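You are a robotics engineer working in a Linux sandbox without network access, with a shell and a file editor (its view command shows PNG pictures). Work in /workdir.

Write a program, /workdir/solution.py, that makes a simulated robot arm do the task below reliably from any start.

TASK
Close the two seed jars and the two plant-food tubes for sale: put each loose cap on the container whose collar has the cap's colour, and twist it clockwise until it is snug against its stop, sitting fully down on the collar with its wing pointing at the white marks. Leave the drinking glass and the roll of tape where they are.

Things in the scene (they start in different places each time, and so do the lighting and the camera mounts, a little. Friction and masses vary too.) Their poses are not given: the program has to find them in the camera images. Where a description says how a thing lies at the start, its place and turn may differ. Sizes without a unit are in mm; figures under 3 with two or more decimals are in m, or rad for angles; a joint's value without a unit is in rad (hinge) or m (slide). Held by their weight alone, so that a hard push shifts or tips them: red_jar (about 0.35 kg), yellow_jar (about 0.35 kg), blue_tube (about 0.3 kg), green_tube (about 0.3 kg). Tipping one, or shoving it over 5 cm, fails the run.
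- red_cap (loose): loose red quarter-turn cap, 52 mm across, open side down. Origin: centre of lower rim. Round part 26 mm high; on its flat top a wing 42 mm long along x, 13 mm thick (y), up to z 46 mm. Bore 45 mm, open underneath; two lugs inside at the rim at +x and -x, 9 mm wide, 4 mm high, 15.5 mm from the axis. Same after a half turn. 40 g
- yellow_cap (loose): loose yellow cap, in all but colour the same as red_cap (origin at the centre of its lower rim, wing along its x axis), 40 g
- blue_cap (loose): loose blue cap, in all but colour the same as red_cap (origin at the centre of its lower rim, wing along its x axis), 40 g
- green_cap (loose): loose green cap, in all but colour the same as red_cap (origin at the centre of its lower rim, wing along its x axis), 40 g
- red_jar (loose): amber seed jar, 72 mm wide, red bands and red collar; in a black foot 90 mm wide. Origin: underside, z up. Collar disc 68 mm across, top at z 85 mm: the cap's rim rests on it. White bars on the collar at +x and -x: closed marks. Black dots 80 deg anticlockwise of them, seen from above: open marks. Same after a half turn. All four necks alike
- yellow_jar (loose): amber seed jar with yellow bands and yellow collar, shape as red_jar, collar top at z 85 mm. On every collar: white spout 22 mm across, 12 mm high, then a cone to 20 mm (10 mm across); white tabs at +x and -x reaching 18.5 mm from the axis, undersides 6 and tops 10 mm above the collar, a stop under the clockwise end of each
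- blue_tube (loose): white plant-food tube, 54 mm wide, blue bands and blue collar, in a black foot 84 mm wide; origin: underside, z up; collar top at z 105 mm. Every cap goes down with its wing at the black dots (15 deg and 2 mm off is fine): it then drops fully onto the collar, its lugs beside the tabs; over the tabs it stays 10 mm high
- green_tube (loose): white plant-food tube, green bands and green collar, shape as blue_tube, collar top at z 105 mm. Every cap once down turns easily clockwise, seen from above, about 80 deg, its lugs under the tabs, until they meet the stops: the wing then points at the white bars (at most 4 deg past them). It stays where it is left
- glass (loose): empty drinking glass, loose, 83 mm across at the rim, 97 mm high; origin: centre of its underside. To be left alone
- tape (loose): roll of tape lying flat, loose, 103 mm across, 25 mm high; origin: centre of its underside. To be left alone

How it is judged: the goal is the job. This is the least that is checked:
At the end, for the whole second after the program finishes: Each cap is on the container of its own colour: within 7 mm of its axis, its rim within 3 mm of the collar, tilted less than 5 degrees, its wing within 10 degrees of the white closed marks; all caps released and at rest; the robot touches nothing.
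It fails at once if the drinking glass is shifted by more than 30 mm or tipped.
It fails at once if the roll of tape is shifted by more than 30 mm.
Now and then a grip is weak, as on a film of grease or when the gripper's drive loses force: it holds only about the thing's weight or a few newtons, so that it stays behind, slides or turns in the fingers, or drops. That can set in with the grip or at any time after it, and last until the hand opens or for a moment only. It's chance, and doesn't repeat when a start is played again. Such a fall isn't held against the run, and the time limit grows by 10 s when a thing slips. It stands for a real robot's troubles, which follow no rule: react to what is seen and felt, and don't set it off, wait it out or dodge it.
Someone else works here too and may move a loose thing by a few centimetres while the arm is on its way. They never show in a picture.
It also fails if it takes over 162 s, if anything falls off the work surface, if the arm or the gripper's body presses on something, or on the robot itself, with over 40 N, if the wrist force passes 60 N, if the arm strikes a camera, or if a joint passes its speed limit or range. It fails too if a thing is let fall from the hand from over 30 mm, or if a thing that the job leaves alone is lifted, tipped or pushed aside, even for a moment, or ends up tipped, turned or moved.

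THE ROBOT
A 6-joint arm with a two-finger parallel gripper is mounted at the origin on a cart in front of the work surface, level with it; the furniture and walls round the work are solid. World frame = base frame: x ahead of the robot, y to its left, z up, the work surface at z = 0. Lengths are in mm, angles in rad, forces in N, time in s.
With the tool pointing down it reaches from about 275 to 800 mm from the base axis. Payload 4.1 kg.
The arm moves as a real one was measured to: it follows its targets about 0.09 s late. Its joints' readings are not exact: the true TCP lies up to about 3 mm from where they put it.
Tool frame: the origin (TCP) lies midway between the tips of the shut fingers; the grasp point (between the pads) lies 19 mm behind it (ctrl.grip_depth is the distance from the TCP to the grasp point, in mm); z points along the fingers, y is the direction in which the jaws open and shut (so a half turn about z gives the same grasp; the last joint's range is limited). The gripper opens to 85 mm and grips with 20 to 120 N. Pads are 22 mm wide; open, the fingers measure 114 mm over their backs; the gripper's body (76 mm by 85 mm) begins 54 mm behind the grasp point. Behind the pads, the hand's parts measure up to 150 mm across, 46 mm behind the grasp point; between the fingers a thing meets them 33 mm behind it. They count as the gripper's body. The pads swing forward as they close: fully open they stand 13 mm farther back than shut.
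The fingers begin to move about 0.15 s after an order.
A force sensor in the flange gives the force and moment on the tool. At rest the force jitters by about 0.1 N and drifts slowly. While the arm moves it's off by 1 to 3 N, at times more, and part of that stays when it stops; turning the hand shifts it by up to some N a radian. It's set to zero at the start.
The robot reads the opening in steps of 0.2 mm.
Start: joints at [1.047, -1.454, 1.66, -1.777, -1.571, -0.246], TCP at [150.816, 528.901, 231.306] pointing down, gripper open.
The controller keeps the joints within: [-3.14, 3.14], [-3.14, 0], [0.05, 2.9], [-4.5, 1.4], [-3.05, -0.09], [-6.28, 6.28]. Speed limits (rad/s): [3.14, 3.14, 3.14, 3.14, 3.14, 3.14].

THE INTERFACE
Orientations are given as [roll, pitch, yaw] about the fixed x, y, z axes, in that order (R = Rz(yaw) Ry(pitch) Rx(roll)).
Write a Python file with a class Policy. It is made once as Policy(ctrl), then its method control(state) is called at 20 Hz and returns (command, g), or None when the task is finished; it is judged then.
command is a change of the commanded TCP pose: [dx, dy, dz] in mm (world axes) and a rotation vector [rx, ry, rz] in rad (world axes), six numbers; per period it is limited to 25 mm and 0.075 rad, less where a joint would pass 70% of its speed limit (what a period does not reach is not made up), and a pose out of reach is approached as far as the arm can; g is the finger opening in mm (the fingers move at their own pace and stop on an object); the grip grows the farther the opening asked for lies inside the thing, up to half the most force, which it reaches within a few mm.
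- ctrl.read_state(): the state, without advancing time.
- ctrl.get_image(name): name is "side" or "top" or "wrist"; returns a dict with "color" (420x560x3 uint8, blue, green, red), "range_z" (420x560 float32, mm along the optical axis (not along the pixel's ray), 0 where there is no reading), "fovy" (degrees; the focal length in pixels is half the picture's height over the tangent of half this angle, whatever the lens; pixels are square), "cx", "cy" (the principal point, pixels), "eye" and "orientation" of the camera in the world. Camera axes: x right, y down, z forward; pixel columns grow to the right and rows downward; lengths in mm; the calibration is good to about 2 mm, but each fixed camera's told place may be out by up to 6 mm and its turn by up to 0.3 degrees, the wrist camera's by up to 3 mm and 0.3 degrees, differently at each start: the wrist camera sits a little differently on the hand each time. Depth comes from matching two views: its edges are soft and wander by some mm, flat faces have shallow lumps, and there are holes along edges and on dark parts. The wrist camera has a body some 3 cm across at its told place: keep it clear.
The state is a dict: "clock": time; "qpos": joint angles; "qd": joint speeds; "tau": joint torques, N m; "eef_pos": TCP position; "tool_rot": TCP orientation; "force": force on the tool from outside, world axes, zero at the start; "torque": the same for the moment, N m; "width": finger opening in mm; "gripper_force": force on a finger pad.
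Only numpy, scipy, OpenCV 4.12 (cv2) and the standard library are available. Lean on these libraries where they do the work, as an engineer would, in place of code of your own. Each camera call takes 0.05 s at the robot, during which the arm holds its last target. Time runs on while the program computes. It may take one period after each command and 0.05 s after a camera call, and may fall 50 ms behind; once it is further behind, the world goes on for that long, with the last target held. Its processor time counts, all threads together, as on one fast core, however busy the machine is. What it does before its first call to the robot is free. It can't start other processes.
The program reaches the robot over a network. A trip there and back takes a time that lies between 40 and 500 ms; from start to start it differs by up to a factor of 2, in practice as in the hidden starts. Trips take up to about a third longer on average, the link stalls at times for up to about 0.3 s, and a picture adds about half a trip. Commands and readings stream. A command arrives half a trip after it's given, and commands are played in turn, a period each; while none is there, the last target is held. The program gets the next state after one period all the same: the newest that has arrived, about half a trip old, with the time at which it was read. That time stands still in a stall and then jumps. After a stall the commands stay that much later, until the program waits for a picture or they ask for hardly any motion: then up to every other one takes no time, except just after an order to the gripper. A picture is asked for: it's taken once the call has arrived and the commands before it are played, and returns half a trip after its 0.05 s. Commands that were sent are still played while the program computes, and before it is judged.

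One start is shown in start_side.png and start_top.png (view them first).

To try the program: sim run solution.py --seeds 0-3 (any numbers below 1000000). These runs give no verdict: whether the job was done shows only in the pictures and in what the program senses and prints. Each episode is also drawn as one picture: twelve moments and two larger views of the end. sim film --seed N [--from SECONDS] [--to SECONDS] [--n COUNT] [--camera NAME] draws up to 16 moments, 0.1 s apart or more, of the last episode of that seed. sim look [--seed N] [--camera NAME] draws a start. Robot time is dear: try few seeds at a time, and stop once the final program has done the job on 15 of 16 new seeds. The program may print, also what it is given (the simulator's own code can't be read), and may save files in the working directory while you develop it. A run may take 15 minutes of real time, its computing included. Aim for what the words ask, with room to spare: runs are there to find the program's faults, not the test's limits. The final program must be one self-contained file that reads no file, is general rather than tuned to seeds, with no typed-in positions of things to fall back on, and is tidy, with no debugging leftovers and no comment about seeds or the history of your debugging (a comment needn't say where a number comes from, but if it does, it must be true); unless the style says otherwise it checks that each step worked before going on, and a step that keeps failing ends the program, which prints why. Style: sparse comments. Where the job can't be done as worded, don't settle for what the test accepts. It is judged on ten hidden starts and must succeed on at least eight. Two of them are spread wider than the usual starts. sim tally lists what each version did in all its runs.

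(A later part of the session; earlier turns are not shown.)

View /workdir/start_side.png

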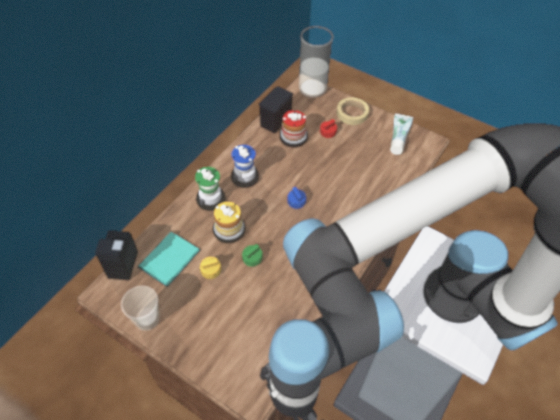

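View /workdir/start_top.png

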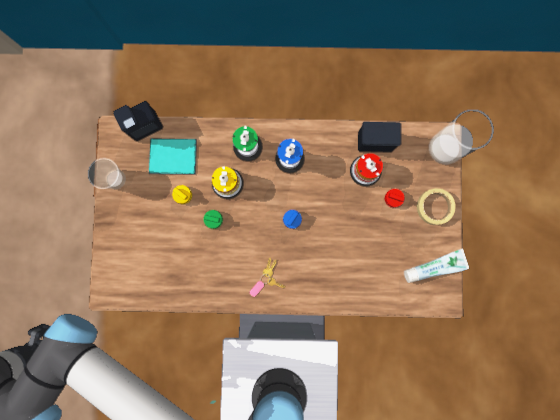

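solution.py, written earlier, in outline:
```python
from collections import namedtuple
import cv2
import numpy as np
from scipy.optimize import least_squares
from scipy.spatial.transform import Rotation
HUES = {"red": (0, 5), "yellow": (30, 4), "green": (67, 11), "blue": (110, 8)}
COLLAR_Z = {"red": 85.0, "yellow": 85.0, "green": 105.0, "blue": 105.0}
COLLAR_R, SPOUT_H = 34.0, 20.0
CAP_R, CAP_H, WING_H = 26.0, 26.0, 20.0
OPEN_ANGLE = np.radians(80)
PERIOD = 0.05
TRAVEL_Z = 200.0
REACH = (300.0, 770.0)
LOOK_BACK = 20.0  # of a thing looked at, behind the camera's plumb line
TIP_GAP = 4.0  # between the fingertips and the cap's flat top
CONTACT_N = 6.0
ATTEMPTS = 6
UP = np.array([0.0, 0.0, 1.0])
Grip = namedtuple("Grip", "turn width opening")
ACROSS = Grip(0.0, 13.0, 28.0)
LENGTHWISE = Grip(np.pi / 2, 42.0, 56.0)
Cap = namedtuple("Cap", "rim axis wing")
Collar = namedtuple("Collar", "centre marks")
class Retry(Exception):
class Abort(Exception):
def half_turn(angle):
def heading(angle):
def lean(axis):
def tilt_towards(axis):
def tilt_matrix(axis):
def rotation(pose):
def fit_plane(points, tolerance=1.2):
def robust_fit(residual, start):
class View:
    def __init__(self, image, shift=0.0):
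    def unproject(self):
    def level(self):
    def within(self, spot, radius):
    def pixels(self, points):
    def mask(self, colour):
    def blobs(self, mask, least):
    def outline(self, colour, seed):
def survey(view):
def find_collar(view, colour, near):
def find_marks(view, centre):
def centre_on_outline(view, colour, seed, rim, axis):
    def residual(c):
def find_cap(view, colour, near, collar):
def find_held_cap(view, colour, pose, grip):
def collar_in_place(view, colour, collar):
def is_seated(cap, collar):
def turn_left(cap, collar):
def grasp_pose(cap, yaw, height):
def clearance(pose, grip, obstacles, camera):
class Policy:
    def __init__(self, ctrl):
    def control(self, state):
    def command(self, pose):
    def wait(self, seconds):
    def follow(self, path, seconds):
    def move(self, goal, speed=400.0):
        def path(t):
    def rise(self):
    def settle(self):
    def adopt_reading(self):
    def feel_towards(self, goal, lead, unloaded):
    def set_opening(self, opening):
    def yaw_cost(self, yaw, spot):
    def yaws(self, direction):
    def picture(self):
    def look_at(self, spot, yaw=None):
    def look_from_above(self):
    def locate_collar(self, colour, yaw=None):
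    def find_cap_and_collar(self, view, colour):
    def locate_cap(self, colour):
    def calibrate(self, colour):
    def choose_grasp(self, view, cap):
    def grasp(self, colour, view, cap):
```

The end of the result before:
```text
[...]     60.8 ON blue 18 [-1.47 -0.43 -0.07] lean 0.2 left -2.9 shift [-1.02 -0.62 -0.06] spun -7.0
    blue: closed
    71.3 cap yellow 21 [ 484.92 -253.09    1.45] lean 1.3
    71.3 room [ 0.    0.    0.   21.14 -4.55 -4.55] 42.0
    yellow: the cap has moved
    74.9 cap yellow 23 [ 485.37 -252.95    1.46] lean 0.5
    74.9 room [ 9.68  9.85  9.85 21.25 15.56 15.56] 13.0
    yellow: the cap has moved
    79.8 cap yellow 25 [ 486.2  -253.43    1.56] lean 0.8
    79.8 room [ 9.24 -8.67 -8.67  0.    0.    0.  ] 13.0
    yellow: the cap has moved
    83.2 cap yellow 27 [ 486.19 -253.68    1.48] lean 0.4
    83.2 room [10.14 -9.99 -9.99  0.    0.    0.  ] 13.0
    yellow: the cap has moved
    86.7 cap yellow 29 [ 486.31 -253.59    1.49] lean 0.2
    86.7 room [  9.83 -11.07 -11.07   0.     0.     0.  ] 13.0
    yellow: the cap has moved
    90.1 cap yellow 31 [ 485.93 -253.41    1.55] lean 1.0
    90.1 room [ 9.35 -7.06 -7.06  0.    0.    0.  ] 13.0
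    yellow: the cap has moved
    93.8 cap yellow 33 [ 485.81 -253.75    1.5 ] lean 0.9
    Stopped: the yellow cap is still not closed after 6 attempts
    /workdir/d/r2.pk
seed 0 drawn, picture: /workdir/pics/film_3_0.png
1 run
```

```bash
cd /workdir; cat > show.py <<'E'
import sys,cv2,numpy as np,pickle
from solution import *
L=pickle.load(open('d/%s.pk'%sys.argv[1],'rb'));idx=[int(a) for a in sys.argv[2:]];a=[]
for i in idx:
    im=L['ims'][i];v=View(im);h=v.points[...,2].copy();h[~v.valid]=-50
    c=im['color'].copy();cv2.putText(c,'%d t=%.1f'%(i,im['t']),(5,20),0,.7,(255,255,255),2)
    a.append(np.vstack([c,cv2.applyColorMap(np.clip((h+20)/240*255,0,255).astype('u1'),cv2.COLORMAP_TURBO)]))
while len(a)%3:a.append(a[0]*0)
cv2.imwrite('m.png',np.vstack([np.hstack(a[i:i+3]) for i in range(0,len(a),3)]))
E
python3 show.py r2 4 6 7 19 21 22
```

View /workdir/m.png

```bash
cd /workdir; cat > lg.py <<'E'
import sys,numpy as np,pickle
np.set_printoptions(precision=2,suppress=True,linewidth=200)
L=pickle.load(open('d/%s.pk'%sys.argv[1],'rb'));a,b=map(float,sys.argv[2:4]);k=int(sys.argv[4]) if len(sys.argv)>4 else 1
for s in [s for s in L['log'] if a<=s['clock']<=b][::k]:
    print('%.2f cz %.2f z %.2f yaw %.1f %.1f'%(s['clock'],s['pose'][2],s['eef_pos'][2],np.degrees(s['pose'][3]),np.degrees(s['tool_rot'][2])),s['force'].round(1),'tz %.3f'%s['torque'][2],'w %.1f gf %.0f'%(s['width'],s['gripper_force']))
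E
python3 lg.py r2 15 23; python3 lg.py r2 47 57 4
```

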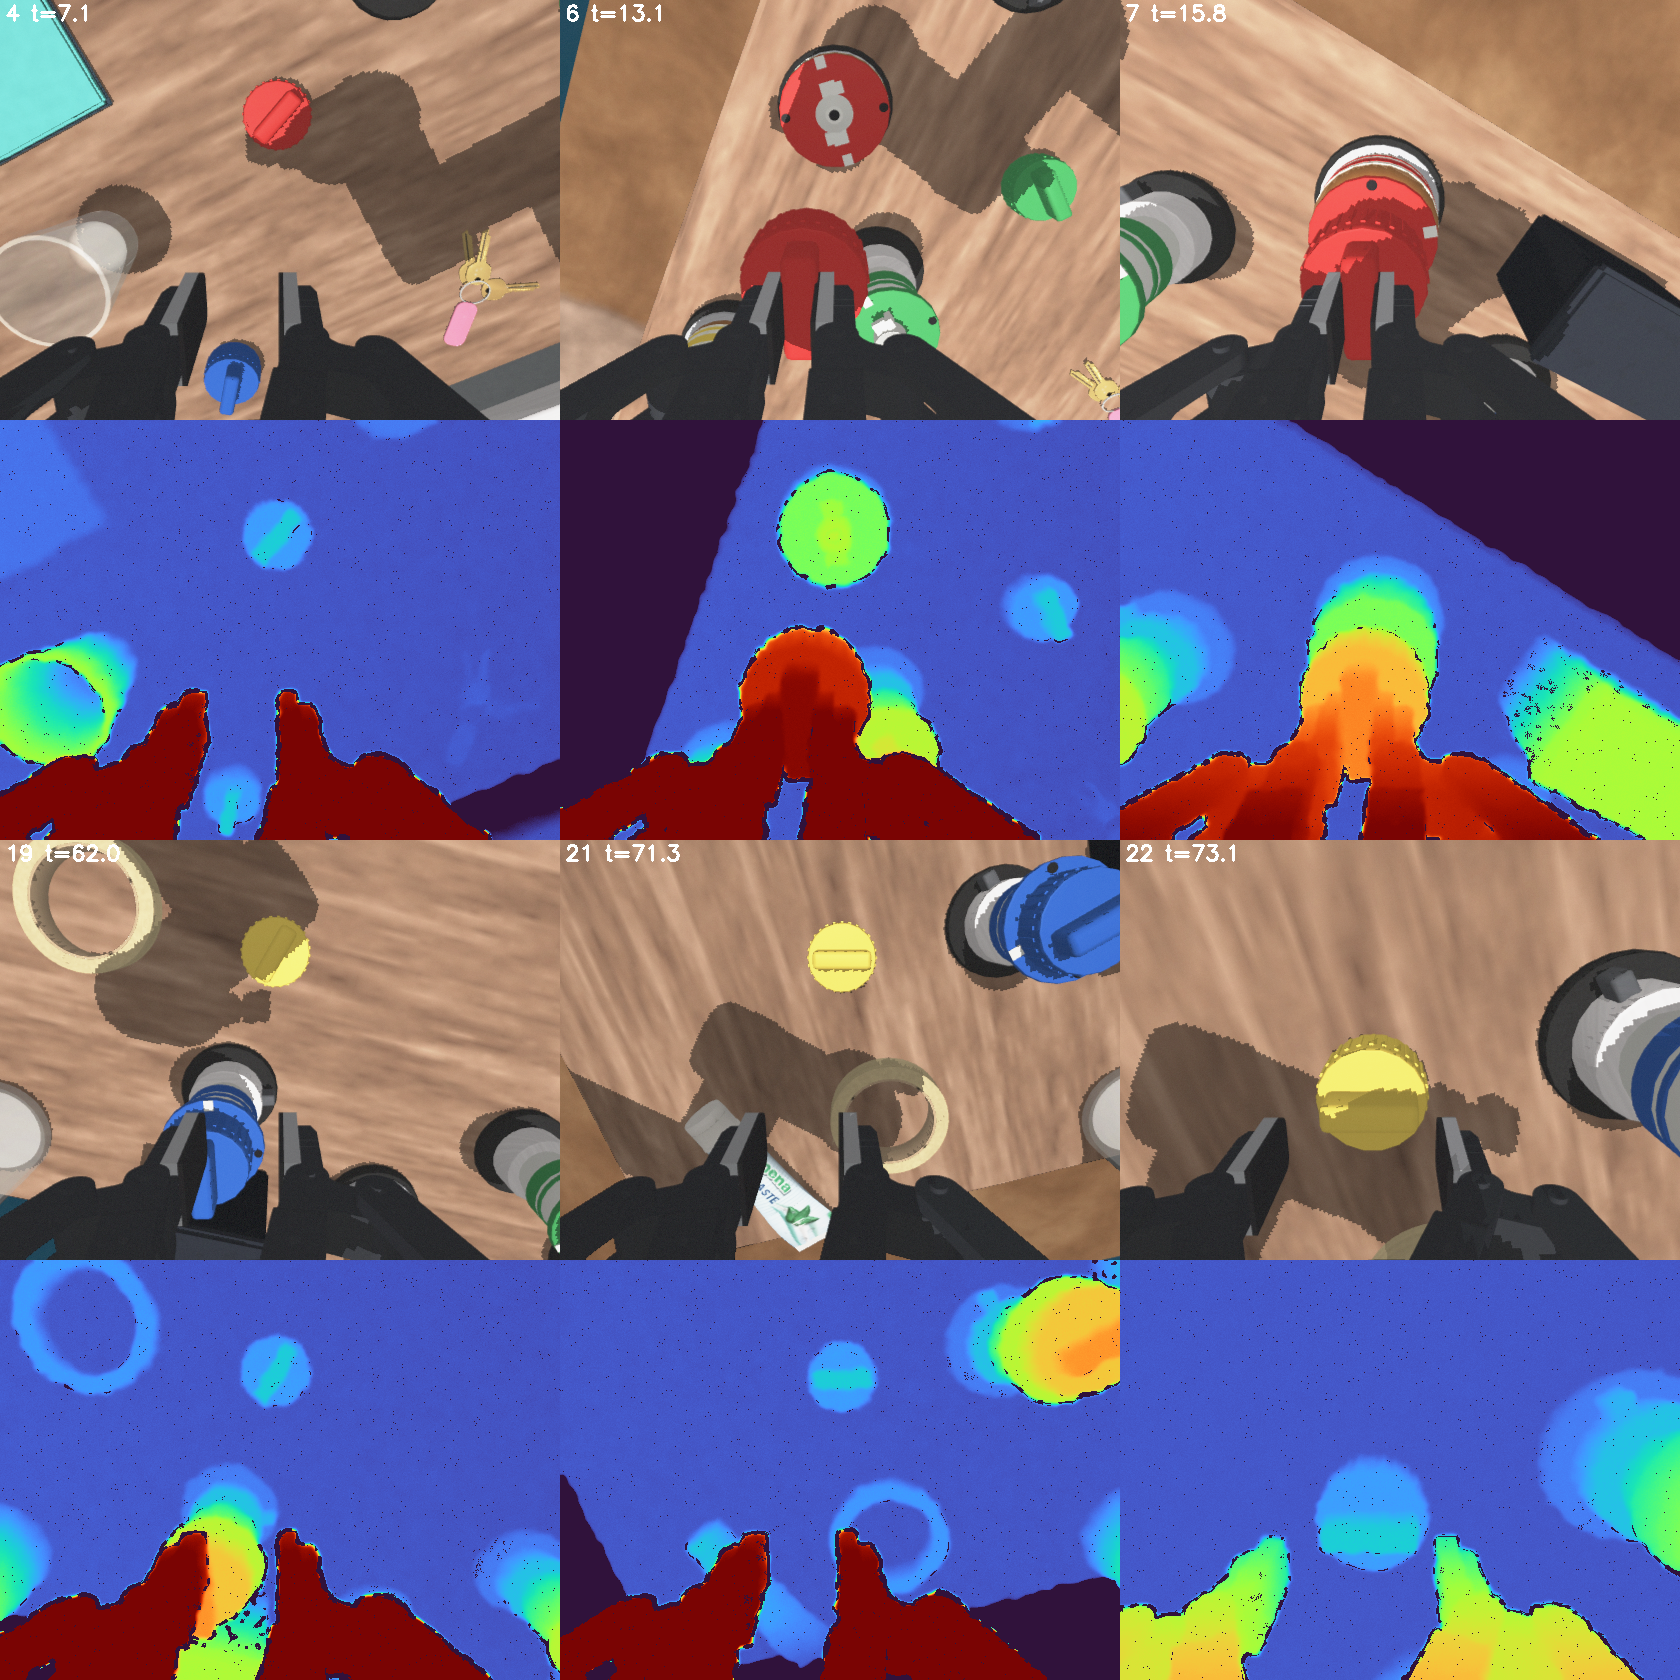

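```text
15.03 cz 183.53 z 185.36 yaw 30.6 27.8 [ 3.2 -2.5 -0.4] tz -0.022 w 11.4 gf 61
15.10 cz 179.58 z 185.13 yaw 30.6 29.3 [ 3.  -1.5  0. ] tz -0.005 w 11.4 gf 61
15.15 cz 173.86 z 185.00 yaw 30.6 30.0 [ 2.1 -2.  -0.6] tz -0.011 w 11.4 gf 61
15.19 cz 167.08 z 184.83 yaw 30.6 30.4 [ 3.1 -1.8  0.4] tz -0.031 w 11.4 gf 61
15.25 cz 159.95 z 183.34 yaw 30.6 30.5 [ 3.2 -1.8  0.8] tz -0.028 w 11.4 gf 61
15.30 cz 153.18 z 180.16 yaw 30.6 30.6 [ 3.3 -2.4  0.5] tz -0.020 w 11.4 gf 61
15.35 cz 147.46 z 175.09 yaw 30.6 30.6 [ 3.4 -2.5 -0.3] tz -0.032 w 11.4 gf 61
15.39 cz 143.51 z 169.83 yaw 30.6 30.6 [ 3.4 -2.4  0.1] tz -0.042 w 11.4 gf 61
15.44 cz 142.04 z 162.94 yaw 30.6 30.6 [ 3.1 -2.  -0.2] tz -0.036 w 11.4 gf 61
15.49 cz 142.04 z 156.08 yaw 30.6 30.6 [ 2.7 -2.2 -0.2] tz -0.030 w 11.4 gf 61
15.55 cz 142.04 z 149.10 yaw 30.6 30.6 [ 3.  -2.9 -1.8] tz -0.019 w 11.4 gf 61
15.59 cz 142.04 z 145.38 yaw 30.6 30.6 [ 3.7 -2.4 -1.5] tz -0.009 w 11.4 gf 61
15.65 cz 142.04 z 142.64 yaw 30.6 30.6 [ 4.4 -2.2 -1.6] tz -0.032 w 11.4 gf 61
15.70 cz 142.04 z 141.92 yaw 30.6 30.6 [ 4.  -1.5 -0.6] tz -0.026 w 11.4 gf 61
15.75 cz 140.54 z 141.86 yaw 30.6 30.6 [ 4.3 -1.7 -0.7] tz -0.026 w 11.4 gf 61
15.97 cz 139.04 z 141.99 yaw 30.6 30.6 [ 3.7 -1.1 -0.5] tz -0.025 w 11.4 gf 61
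16.02 cz 137.54 z 141.98 yaw 30.6 30.6 [ 4.1 -1.6 -0.4] tz -0.031 w 11.4 gf 61
16.07 cz 136.04 z 141.68 yaw 30.6 30.6 [ 3.9 -1.4  0.1] tz -0.024 w 11.4 gf 61
16.12 cz 134.60 z 140.60 yaw 30.6 30.6 [ 3.6 -1.4 -0.6] tz -0.028 w 11.4 gf 61
16.18 cz 133.15 z 139.15 yaw 30.6 30.6 [ 3.4 -1.7 -0.5] tz -0.023 w 11.4 gf 61
16.22 cz 131.90 z 137.90 yaw 30.6 30.6 [ 3.3 -1.9 -0.1] tz -0.033 w 11.4 gf 61
16.27 cz 130.40 z 136.38 yaw 30.6 30.6 [ 3.3 -2.3  0.2] tz -0.023 w 11.4 gf 61
16.32 cz 130.04 z 134.68 yaw 30.6 30.6 [ 2.6 -2.   0.1] tz -0.028 w 11.4 gf 61
16.38 cz 130.04 z 133.37 yaw 30.6 30.6 [ 2.4 -2.3 -0.3] tz -0.020 w 11.4 gf 61
16.40 cz 130.04 z 132.72 yaw 30.6 30.6 [ 2.3 -2.3 -0.3] tz -0.017 w 11.4 gf 61
16.40 cz 130.04 z 132.72 yaw 30.6 30.6 [ 2.3 -2.3 -0.3] tz -0.017 w 11.4 gf 61
16.52 cz 129.54 z 130.20 yaw 30.6 30.6 [ 3.5 -1.7 -0.7] tz -0.039 w 11.4 gf 61
16.57 cz 129.04 z 129.97 yaw 30.6 30.6 [ 3.6 -1.8 -0.7] tz -0.025 w 11.4 gf 61
16.62 cz 128.54 z 129.96 yaw 30.6 30.6 [ 3.6 -1.7 -0.6] tz -0.035 w 11.4 gf 61
16.68 cz 128.04 z 129.95 yaw 30.6 30.6 [ 3.7 -1.7 -0.4] tz -0.024 w 11.4 gf 61
16.73 cz 127.73 z 129.73 yaw 30.6 30.6 [ 3.6 -1.5 -0.8] tz -0.028 w 11.4 gf 61
16.77 cz 127.30 z 129.30 yaw 30.6 30.6 [ 3.5 -1.7 -0.7] tz -0.037 w 11.4 gf 61
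16.82 cz 126.88 z 128.88 yaw 30.6 30.6 [ 3.7 -1.7 -0.9] tz -0.022 w 11.4 gf 61
16.88 cz 126.38 z 128.28 yaw 30.6 30.6 [ 3.8 -1.8 -0.5] tz -0.035 w 11.4 gf 61
16.92 cz 125.96 z 127.96 yaw 30.6 30.6 [ 3.8 -2.1 -0.5] tz -0.029 w 11.4 gf 61
16.98 cz 125.52 z 127.52 yaw 30.6 30.6 [ 3.4 -2.4 -0.6] tz -0.020 w 11.4 gf 61
17.02 cz 125.14 z 127.14 yaw 30.6 30.6 [ 3.7 -2.2 -0.4] tz -0.038 w 11.4 gf 61
17.07 cz 124.64 z 126.63 yaw 30.6 30.6 [ 3.6 -1.8 -0.1] tz -0.031 w 11.4 gf 61
17.12 cz 124.25 z 126.25 yaw 30.6 30.6 [ 3.6 -2.   0.1] tz -0.023 w 11.4 gf 61
17.16 cz 123.88 z 125.88 yaw 30.6 30.6 [ 3.3 -2.  -0. ] tz -0.021 w 11.4 gf 61
17.23 cz 123.38 z 125.32 yaw 30.6 30.6 [ 3.4 -2.3 -0.3] tz -0.021 w 11.4 gf 61
17.27 cz 122.95 z 124.95 yaw 30.6 30.6 [ 3.4 -2.2 -0.6] tz -0.033 w 11.4 gf 61
17.32 cz 122.52 z 124.52 yaw 30.6 30.6 [ 3.4 -2.3 -0.5] tz -0.003 w 11.4 gf 61
17.38 cz 122.05 z 124.05 yaw 30.6 30.6 [ 3.4 -2.5 -0.5] tz -0.029 w 11.4 gf 61
17.41 cz 121.76 z 123.76 yaw 30.6 30.6 [ 3.6 -2.6 -0.7] tz -0.026 w 11.4 gf 61
17.48 cz 121.26 z 123.17 yaw 30.6 30.6 [ 3.1 -2.5 -0.8] tz -0.020 w 11.4 gf 61
17.52 cz 120.76 z 122.73 yaw 30.6 30.6 [ 2.9 -2.7 -0.9] tz -0.021 w 11.4 gf 61
17.57 cz 120.27 z 122.27 yaw 30.6 30.6 [ 2.7 -2.8 -1.3] tz -0.018 w 11.4 gf 61
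17.62 cz 119.87 z 121.87 yaw 30.6 30.6 [ 2.8 -2.6 -1.4] tz -0.011 w 11.4 gf 61
17.68 cz 119.49 z 121.49 yaw 30.6 30.6 [ 2.6 -2.7 -1.3] tz -0.020 w 11.4 gf 61
17.73 cz 119.00 z 121.00 yaw 30.6 30.6 [ 2.4 -2.1 -1.3] tz -0.023 w 11.4 gf 61
17.77 cz 118.52 z 120.52 yaw 30.6 30.6 [ 2.8 -1.9 -1. ] tz -0.026 w 11.4 gf 61
17.82 cz 118.07 z 120.07 yaw 30.6 30.6 [ 2.9 -1.9 -0.7] tz -0.028 w 11.4 gf 61
17.88 cz 117.67 z 119.67 yaw 30.6 30.6 [ 2.8 -1.8 -1.1] tz -0.006 w 11.4 gf 61
17.93 cz 117.21 z 119.21 yaw 30.6 30.6 [ 3.  -1.7 -0.7] tz -0.025 w 11.4 gf 61
17.98 cz 116.76 z 118.76 yaw 30.6 30.6 [ 2.9 -1.8 -0.3] tz -0.025 w 11.4 gf 61
18.02 cz 116.29 z 118.29 yaw 30.6 30.6 [ 3.5 -2.  -0.1] tz -0.035 w 11.4 gf 61
18.07 cz 115.94 z 117.94 yaw 30.6 30.6 [ 3.4 -1.4  0. ] tz -0.046 w 11.4 gf 61
18.11 cz 115.58 z 117.58 yaw 30.6 30.6 [ 3.4 -1.8 -0.3] tz -0.026 w 11.4 gf 61
18.18 cz 115.16 z 117.16 yaw 30.6 30.6 [ 2.6 -1.5  4.4] tz -0.033 w 11.4 gf 61
18.23 cz 117.05 z 117.05 yaw 30.6 30.6 [ 1.3 -1.8  7.9] tz -0.021 w 11.4 gf 62
18.27 cz 117.10 z 117.00 yaw 30.6 30.6 [ 0.8 -1.2 10. ] tz -0.028 w 11.4 gf 62
18.32 cz 117.22 z 116.94 yaw 30.6 30.6 [ 0.2 -1.5 13.7] tz -0.042 w 11.4 gf 63
18.38 cz 117.37 z 116.98 yaw 30.6 30.6 [ 0.4 -1.4 11.8] tz -0.026 w 11.4 gf 62
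18.43 cz 117.50 z 117.21 yaw 30.6 30.6 [ 3.6 -2.3  1.4] tz -0.025 w 11.4 gf 61
18.47 cz 117.55 z 117.22 yaw 30.6 30.6 [ 3.7 -2.5  0.1] tz -0.036 w 11.4 gf 61
18.52 cz 117.55 z 117.28 yaw 30.4 30.6 [ 3.5 -2.4  0.3] tz -0.026 w 11.4 gf 61
18.57 cz 117.55 z 117.33 yaw 29.8 30.6 [ 3.4 -2.3  0.1] tz -0.037 w 11.4 gf 61
18.62 cz 117.55 z 117.42 yaw 28.8 30.6 [ 3.3 -2.2 -0.7] tz -0.029 w 11.4 gf 61
18.68 cz 117.55 z 117.47 yaw 27.5 30.6 [ 3.5 -2.2 -0.2] tz -0.023 w 11.4 gf 61
18.72 cz 117.55 z 117.51 yaw 25.9 30.5 [ 3.1 -2.3 -0.3] tz -0.047 w 11.4 gf 61
18.77 cz 117.55 z 117.51 yaw 24.0 30.0 [ 3.3 -2.1 -0.5] tz -0.029 w 11.4 gf 61
18.82 cz 117.55 z 117.48 yaw 21.8 29.2 [ 3.2 -1.7 -0.6] tz -0.010 w 11.4 gf 61
18.87 cz 117.55 z 117.52 yaw 19.4 28.3 [ 3.7 -2.4 -0.5] tz -0.020 w 11.4 gf 61
18.92 cz 117.55 z 117.51 yaw 16.7 26.9 [ 4.1 -2.5 -0.4] tz -0.026 w 11.4 gf 61
18.98 cz 117.55 z 117.49 yaw 13.9 24.9 [ 3.  -2.9 -0.8] tz -0.020 w 11.4 gf 61
19.02 cz 117.55 z 117.50 yaw 10.9 22.9 [ 3.9 -3.  -0.5] tz -0.040 w 11.4 gf 61
19.07 cz 117.55 z 117.48 yaw 7.8 20.6 [ 3.6 -3.4 -0.8] tz -0.050 w 11.4 gf 61
19.12 cz 117.55 z 117.50 yaw 4.6 18.6 [ 3.6 -2.4  0.3] tz -0.049 w 11.4 gf 61
19.18 cz 117.55 z 117.52 yaw 1.3 15.4 [ 3.2 -2.3 -0.4] tz -0.040 w 11.4 gf 61
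19.23 cz 117.55 z 117.52 yaw -2.0 12.6 [ 4.1 -3.1  0.2] tz -0.056 w 11.4 gf 61
19.27 cz 117.55 z 117.48 yaw -5.4 9.5 [ 3.7 -3.7 -0.8] tz -0.038 w 11.4 gf 61
19.32 cz 117.55 z 117.51 yaw -8.8 6.4 [ 3.8 -4.5 -0.9] tz -0.041 w 11.4 gf 61
19.37 cz 117.55 z 117.50 yaw -12.1 3.7 [ 3.6 -4.9 -1.5] tz -0.052 w 11.4 gf 61
19.43 cz 117.55 z 117.49 yaw -15.4 -0.1 [ 4.5 -4.4 -0.6] tz -0.063 w 11.4 gf 61
19.47 cz 117.55 z 117.48 yaw -18.6 -2.9 [ 3.9 -4.9 -0.3] tz -0.054 w 11.4 gf 61
19.52 cz 117.55 z 117.52 yaw -21.7 -6.8 [ 4.5 -5.6 -0.4] tz -0.056 w 11.4 gf 61
19.57 cz 117.55 z 117.51 yaw -24.7 -10.2 [ 5.  -5.4 -0. ] tz -0.057 w 11.4 gf 61
19.62 cz 117.55 z 117.51 yaw -27.5 -13.5 [ 4.3 -5.4 -0.2] tz -0.068 w 11.4 gf 61
19.67 cz 117.55 z 117.52 yaw -30.1 -16.2 [ 3.7 -5.6 -0.6] tz -0.071 w 11.4 gf 61
19.73 cz 117.55 z 117.52 yaw -32.6 -19.9 [ 3.8 -6.5 -0.1] tz -0.071 w 11.4 gf 61
19.77 cz 117.55 z 117.50 yaw -34.7 -22.9 [ 3.9 -6.8 -0.3] tz -0.074 w 11.4 gf 61
19.82 cz 117.55 z 117.52 yaw -36.7 -25.8 [ 3.5 -7.5 -1. ] tz -0.070 w 11.4 gf 61
19.88 cz 117.55 z 117.50 yaw -38.3 -28.6 [ 2.9 -7.5 -1. ] tz -0.075 w 11.4 gf 61
19.93 cz 117.55 z 117.51 yaw -39.6 -31.1 [ 3.7 -7.8  0.1] tz -0.084 w 11.4 gf 61
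19.98 cz 117.55 z 117.49 yaw -40.6 -33.4 [ 3.5 -8.2 -0.2] tz -0.075 w 11.4 gf 61
20.02 cz 117.55 z 117.51 yaw -41.2 -35.1 [ 3.4 -7.5 -1. ] tz -0.074 w 11.4 gf 61
20.07 cz 117.55 z 117.50 yaw -41.4 -37.2 [ 3.9 -7.3 -0.6] tz -0.065 w 11.4 gf 61
20.12 cz 117.55 z 117.50 yaw -41.4 -38.7 [ 3.2 -8.1 -0.2] tz -0.084 w 11.4 gf 61
20.18 cz 117.55 z 117.49 yaw -41.4 -39.9 [ 3.7 -8.3  0. ] tz -0.081 w 11.4 gf 61
20.23 cz 117.55 z 117.52 yaw -41.4 -40.7 [ 2.8 -8.4 -0.7] tz -0.081 w 11.4 gf 61
20.27 cz 117.55 z 117.52 yaw -41.4 -41.1 [ 3.2 -8.9 -0.9] tz -0.086 w 11.4 gf 61
20.32 cz 117.55 z 117.50 yaw -41.4 -41.3 [ 3.3 -8.7 -0.4] tz -0.095 w 11.4 gf 61
20.37 cz 117.55 z 117.51 yaw -41.4 -41.4 [ 3.  -9.  -0.4] tz -0.084 w 11.4 gf 61
20.43 cz 117.55 z 117.52 yaw -42.1 -41.4 [ 3.2 -9.  -1. ] tz -0.095 w 11.4 gf 61
20.47 cz 117.55 z 117.51 yaw -42.8 -41.4 [ 3.2 -9.  -0.7] tz -0.095 w 11.4 gf 61
20.52 cz 117.55 z 117.50 yaw -43.5 -41.4 [ 3.2 -8.9 -0.6] tz -0.099 w 11.4 gf 61
20.57 cz 117.55 z 117.50 yaw -44.2 -41.4 [ 3.2 -8.8 -0.7] tz -0.070 w 11.4 gf 61
20.62 cz 117.55 z 117.53 yaw -44.9 -41.8 [ 3.4 -8.5 -1. ] tz -0.090 w 11.4 gf 61
20.68 cz 117.55 z 117.51 yaw -45.6 -42.4 [ 3.5 -8.7 -1. ] tz -0.087 w 11.4 gf 61
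20.73 cz 117.55 z 117.50 yaw -46.3 -43.1 [ 3.2 -8.2 -0.8] tz -0.082 w 11.4 gf 61
20.77 cz 117.55 z 117.51 yaw -47.0 -43.8 [ 2.9 -8.5 -0.3] tz -0.066 w 11.4 gf 61
20.82 cz 117.55 z 117.52 yaw -47.7 -44.5 [ 2.7 -9.   0. ] tz -0.076 w 11.4 gf 61
20.88 cz 117.55 z 117.51 yaw -48.4 -45.2 [ 2.9 -9.  -0.2] tz -0.083 w 11.4 gf 61
20.93 cz 117.55 z 117.49 yaw -49.1 -45.9 [ 2.2 -8.7 -1.2] tz -0.082 w 11.4 gf 61
20.98 cz 117.55 z 117.52 yaw -49.8 -46.6 [ 2.9 -8.7 -0.7] tz -0.091 w 11.4 gf 61
21.02 cz 117.55 z 117.51 yaw -50.5 -47.2 [ 2.5 -8.5 -0.2] tz -0.097 w 11.4 gf 61
21.07 cz 117.55 z 117.50 yaw -51.2 -47.9 [ 2.7 -9.1 -0.2] tz -0.092 w 11.4 gf 61
21.12 cz 117.55 z 117.49 yaw -51.9 -48.7 [ 2.5 -8.8 -0.3] tz -0.091 w 11.4 gf 61
21.18 cz 117.55 z 117.51 yaw -52.6 -49.4 [ 2.3 -9.  -0. ] tz -0.080 w 11.4 gf 61
21.22 cz 117.55 z 117.50 yaw -53.3 -50.0 [ 2.6 -9.4  0.4] tz -0.070 w 11.4 gf 61
21.27 cz 117.55 z 117.47 yaw -54.0 -50.8 [ 2.1 -8.8  0. ] tz -0.082 w 11.4 gf 61
21.32 cz 117.55 z 117.47 yaw -54.7 -51.5 [ 1.8 -9.  -0.4] tz -0.075 w 11.4 gf 61
21.38 cz 117.55 z 117.50 yaw -55.4 -52.2 [ 2.3 -8.9  0.3] tz -0.052 w 11.4 gf 61
21.43 cz 117.55 z 117.49 yaw -56.1 -52.9 [ 3.  -8.4 -0.5] tz -0.072 w 11.4 gf 61
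21.48 cz 117.55 z 117.48 yaw -56.8 -53.6 [ 2.2 -8.7 -0.6] tz -0.064 w 11.4 gf 61
21.52 cz 117.55 z 117.50 yaw -57.5 -54.2 [ 2.3 -8.9 -0.8] tz -0.083 w 11.4 gf 61
21.57 cz 117.55 z 117.49 yaw -58.2 -54.9 [ 2.7 -8.7 -1.4] tz -0.069 w 11.4 gf 61
21.62 cz 117.55 z 117.48 yaw -58.9 -55.7 [ 2.4 -9.4 -1.1] tz -0.070 w 11.4 gf 61
21.67 cz 117.55 z 117.49 yaw -58.9 -56.3 [ 2.5 -9.  -1.5] tz -0.065 w 11.4 gf 61
21.73 cz 117.55 z 117.50 yaw -58.9 -57.1 [ 2.3 -9.3 -0.6] tz -0.080 w 11.4 gf 61
21.77 cz 117.55 z 117.50 yaw -58.9 -57.8 [ 2.5 -8.8 -0.8] tz -0.064 w 11.4 gf 61
21.82 cz 117.55 z 117.48 yaw -58.9 -58.4 [ 2.7 -9.2 -0.5] tz -0.082 w 11.4 gf 61
21.88 cz 117.55 z 117.48 yaw -58.9 -58.7 [ 2.1 -9.6 -0.7] tz -0.082 w 11.4 gf 61
21.93 cz 117.55 z 117.50 yaw -58.9 -58.8 [ 2.1 -9.3 -0.2] tz -0.070 w 11.4 gf 61
21.98 cz 117.55 z 117.48 yaw -58.9 -58.9 [ 2.1 -9.3 -0.1] tz -0.063 w 11.4 gf 61
22.02 cz 117.55 z 117.48 yaw -58.9 -58.9 [ 2.3 -9.3 -0.3] tz -0.067 w 11.4 gf 61
22.07 cz 117.55 z 117.49 yaw -58.9 -58.9 [ 2.  -9.4 -0.4] tz -0.057 w 11.4 gf 61
22.12 cz 117.55 z 117.48 yaw -58.9 -58.9 [ 2.  -9.4 -0.2] tz -0.073 w 11.4 gf 61
22.15 cz 117.55 z 117.49 yaw -58.9 -58.9 [ 1.8 -9.2 -0.4] tz -0.085 w 11.4 gf 61
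22.15 cz 117.55 z 117.49 yaw -58.9 -58.9 [ 1.8 -9.2 -0.4] tz -0.085 w 11.4 gf 61
22.15 cz 117.55 z 117.49 yaw -58.9 -58.9 [ 1.8 -9.2 -0.4] tz -0.085 w 11.4 gf 61
22.15 cz 117.55 z 117.49 yaw -58.9 -58.9 [ 1.8 -9.2 -0.4] tz -0.085 w 11.4 gf 61
22.38 cz 117.55 z 117.56 yaw -58.9 -58.9 [ 2.3 -9.2  0.2] tz -0.095 w 28.1 gf 0
22.42 cz 117.55 z 117.54 yaw -58.9 -58.9 [ 2.1 -9.3  0.3] tz -0.092 w 28.1 gf 0
22.48 cz 117.55 z 117.55 yaw -58.9 -58.9 [ 2.5 -9.2  0.2] tz -0.098 w 28.1 gf 0
22.52 cz 119.17 z 117.54 yaw -58.9 -58.9 [ 2.1 -9.3  0.1] tz -0.091 w 28.1 gf 0
22.57 cz 123.65 z 117.53 yaw -58.9 -58.9 [ 1.9 -9.   0.2] tz -0.092 w 28.1 gf 0
22.62 cz 130.43 z 117.56 yaw -58.9 -58.9 [ 2.3 -9.4  0.2] tz -0.088 w 28.1 gf 0
22.68 cz 138.92 z 117.56 yaw -58.9 -58.9 [ 2.1 -9.6  0.1] tz -0.091 w 28.1 gf 0
22.73 cz 148.56 z 117.55 yaw -58.9 -58.9 [ 2.  -9.4 -0.2] tz -0.084 w 28.1 gf 0
22.77 cz 158.77 z 117.93 yaw -58.9 -58.9 [ 2.  -9.2  0. ] tz -0.084 w 28.1 gf 0
22.82 cz 168.98 z 120.20 yaw -58.9 -58.9 [ 2.2 -8.2 -1.5] tz -0.085 w 28.1 gf 0
22.87 cz 178.62 z 123.78 yaw -58.9 -58.9 [ 2.7 -8.4 -1.5] tz -0.094 w 28.1 gf 0
22.93 cz 187.12 z 131.46 yaw -58.9 -58.9 [ 1.8 -9.6 -1. ] tz -0.095 w 28.1 gf 0
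22.98 cz 193.89 z 139.92 yaw -58.9 -58.9 [ 1.3 -9.8 -1.1] tz -0.099 w 28.1 gf 0
47.00 cz 31.11 z 31.09 yaw -39.4 -39.4 [ 3.6 -8.2  0.2] tz -0.082 w 25.5 gf 0
47.20 cz 31.11 z 31.26 yaw -39.4 -39.4 [ 3.6 -8.3  2.9] tz -0.103 w 11.4 gf 61
47.38 cz 31.11 z 31.16 yaw -39.4 -39.4 [ 3.5 -8.2  0.6] tz -0.089 w 12.8 gf 9
47.60 cz 37.57 z 31.13 yaw -39.4 -39.4 [ 3.5 -8.3  0.7] tz -0.080 w 12.8 gf 6
47.80 cz 79.37 z 37.04 yaw -39.4 -39.4 [ 3.5 -8.6 -2. ] tz -0.095 w 12.8 gf 6
48.00 cz 137.67 z 76.35 yaw -39.4 -39.4 [ 3.6 -8.  -1. ] tz -0.093 w 12.8 gf 6
48.19 cz 186.08 z 131.52 yaw -39.4 -39.4 [ 3.7 -8.5 -0.9] tz -0.098 w 12.8 gf 6
48.39 cz 200.00 z 181.70 yaw -39.4 -39.4 [ 4.1 -7.6  0.2] tz -0.083 w 12.8 gf 6
48.60 cz 200.00 z 199.93 yaw -39.4 -39.4 [ 2.9 -8.3 -0.5] tz -0.083 w 12.8 gf 6
48.79 cz 200.00 z 200.02 yaw -39.4 -39.4 [ 2.1 -7.9 -0.9] tz -0.075 w 12.8 gf 6
48.99 cz 200.00 z 200.01 yaw -39.4 -39.4 [ 3.4 -8.9 -0.3] tz -0.069 w 12.8 gf 6
49.20 cz 200.00 z 200.02 yaw -39.4 -39.4 [ 2.5 -6.8 -0.6] tz -0.071 w 12.8 gf 6
49.39 cz 200.00 z 200.02 yaw -39.4 -39.4 [ 3.  -7.9  0.1] tz -0.076 w 12.8 gf 6
49.59 cz 200.00 z 200.00 yaw -39.4 -39.4 [ 3.5 -6.1  0.4] tz -0.074 w 12.8 gf 6
49.80 cz 200.00 z 199.98 yaw -39.4 -39.4 [ 4.  -8.3 -0.4] tz -0.077 w 12.8 gf 6
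49.99 cz 200.00 z 199.97 yaw -39.4 -39.4 [ 4.3 -7.4 -1. ] tz -0.088 w 12.8 gf 6
50.18 cz 200.00 z 199.95 yaw -39.4 -39.4 [ 3.8 -7.7 -0.5] tz -0.091 w 12.8 gf 6
50.40 cz 200.00 z 199.95 yaw -39.4 -39.4 [ 4.3 -8.2 -0.9] tz -0.094 w 12.8 gf 6
50.60 cz 200.00 z 199.95 yaw -39.4 -39.4 [ 3.4 -8.1  0.7] tz -0.100 w 12.8 gf 6
50.73 cz 200.00 z 199.91 yaw -39.4 -39.4 [ 3.4 -8.1 -0. ] tz -0.086 w 12.8 gf 6
50.99 cz 200.00 z 199.90 yaw -39.4 -39.4 [ 3.7 -7.2 -0.4] tz -0.090 w 12.8 gf 6
51.40 cz 199.17 z 199.95 yaw -41.4 -39.4 [ 2.8 -8.4 -0.6] tz -0.076 w 12.8 gf 6
51.60 cz 194.10 z 199.10 yaw -53.7 -41.7 [ 3.4 -7.6 -0.6] tz -0.075 w 12.8 gf 6
51.79 cz 187.97 z 194.55 yaw -68.5 -52.9 [ 2.7 -9.6 -0.5] tz -0.083 w 12.8 gf 6
51.99 cz 185.00 z 188.53 yaw -75.7 -67.1 [  1.6 -10.5   0.5] tz -0.090 w 12.8 gf 6
52.19 cz 170.57 z 184.87 yaw -75.7 -75.2 [  0.9 -10.6  -0.8] tz -0.100 w 12.8 gf 6
52.40 cz 161.21 z 171.86 yaw -75.7 -75.7 [  0.1 -10.6  -0.1] tz -0.111 w 12.8 gf 6
52.60 cz 159.71 z 161.15 yaw -75.7 -75.8 [  0.9 -10.5  -0.8] tz -0.098 w 12.8 gf 6
52.98 cz 153.77 z 159.77 yaw -75.7 -75.7 [  1.  -10.8   0.1] tz -0.092 w 12.8 gf 6
53.18 cz 149.21 z 154.12 yaw -75.7 -75.7 [  0.8 -10.    0.2] tz -0.100 w 12.8 gf 6
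53.38 cz 148.71 z 149.35 yaw -75.7 -75.7 [  0.2 -10.   -0.7] tz -0.088 w 12.8 gf 6
53.58 cz 146.80 z 148.80 yaw -75.7 -75.7 [  0.2 -10.1  -0.5] tz -0.097 w 12.8 gf 6
53.77 cz 144.91 z 146.91 yaw -75.7 -75.7 [ -0.  -10.5  -0.4] tz -0.103 w 12.8 gf 6
53.98 cz 142.99 z 144.96 yaw -75.7 -75.7 [  0.2 -10.8  -0.1] tz -0.101 w 12.8 gf 6
54.18 cz 141.07 z 143.07 yaw -75.7 -75.8 [  0.5 -10.8   0.4] tz -0.116 w 12.8 gf 6
54.38 cz 139.25 z 141.25 yaw -75.7 -75.8 [  0.5 -10.   -0.1] tz -0.084 w 12.8 gf 6
54.58 cz 137.34 z 139.30 yaw -75.7 -75.7 [  0.6 -10.    0. ] tz -0.103 w 12.8 gf 6
54.78 cz 135.50 z 137.43 yaw -75.7 -75.7 [  0.6 -10.1   0.1] tz -0.093 w 12.8 gf 6
54.98 cz 133.74 z 135.74 yaw -75.7 -75.7 [-0.4 -9.8  0.8] tz -0.085 w 12.8 gf 7
55.18 cz 133.21 z 133.89 yaw -75.7 -75.8 [  0.3 -10.3   0.2] tz -0.098 w 12.8 gf 7
55.38 cz 133.66 z 133.28 yaw -75.7 -75.8 [ 0.4 -9.7 -0.1] tz -0.091 w 12.8 gf 7
55.58 cz 133.71 z 133.57 yaw -77.5 -75.7 [  0.6 -10.2  -0.7] tz -0.094 w 12.9 gf 7
55.78 cz 133.71 z 133.67 yaw -84.6 -77.5 [  0.2 -10.6  -0.6] tz -0.098 w 12.9 gf 6
55.98 cz 133.71 z 133.68 yaw -95.4 -84.2 [ -0.9 -10.7  -0.1] tz -0.104 w 12.9 gf 6
56.17 cz 133.71 z 133.66 yaw -108.4 -94.3 [ -1.6 -10.9  -0.7] tz -0.113 w 12.9 gf 6
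56.38 cz 133.71 z 133.66 yaw -121.8 -107.0 [ -1.4 -11.1   0.1] tz -0.104 w 12.9 gf 6
56.58 cz 133.71 z 133.67 yaw -133.9 -120.9 [ -3.  -10.3   0.2] tz -0.081 w 12.9 gf 6
56.78 cz 133.71 z 133.66 yaw -143.0 -133.1 [ -4.7 -10.2   0.3] tz -0.093 w 12.9 gf 6
56.98 cz 133.71 z 133.66 yaw -147.5 -142.1 [-5.5 -8.8 -0. ] tz -0.077 w 12.9 gf 6
```

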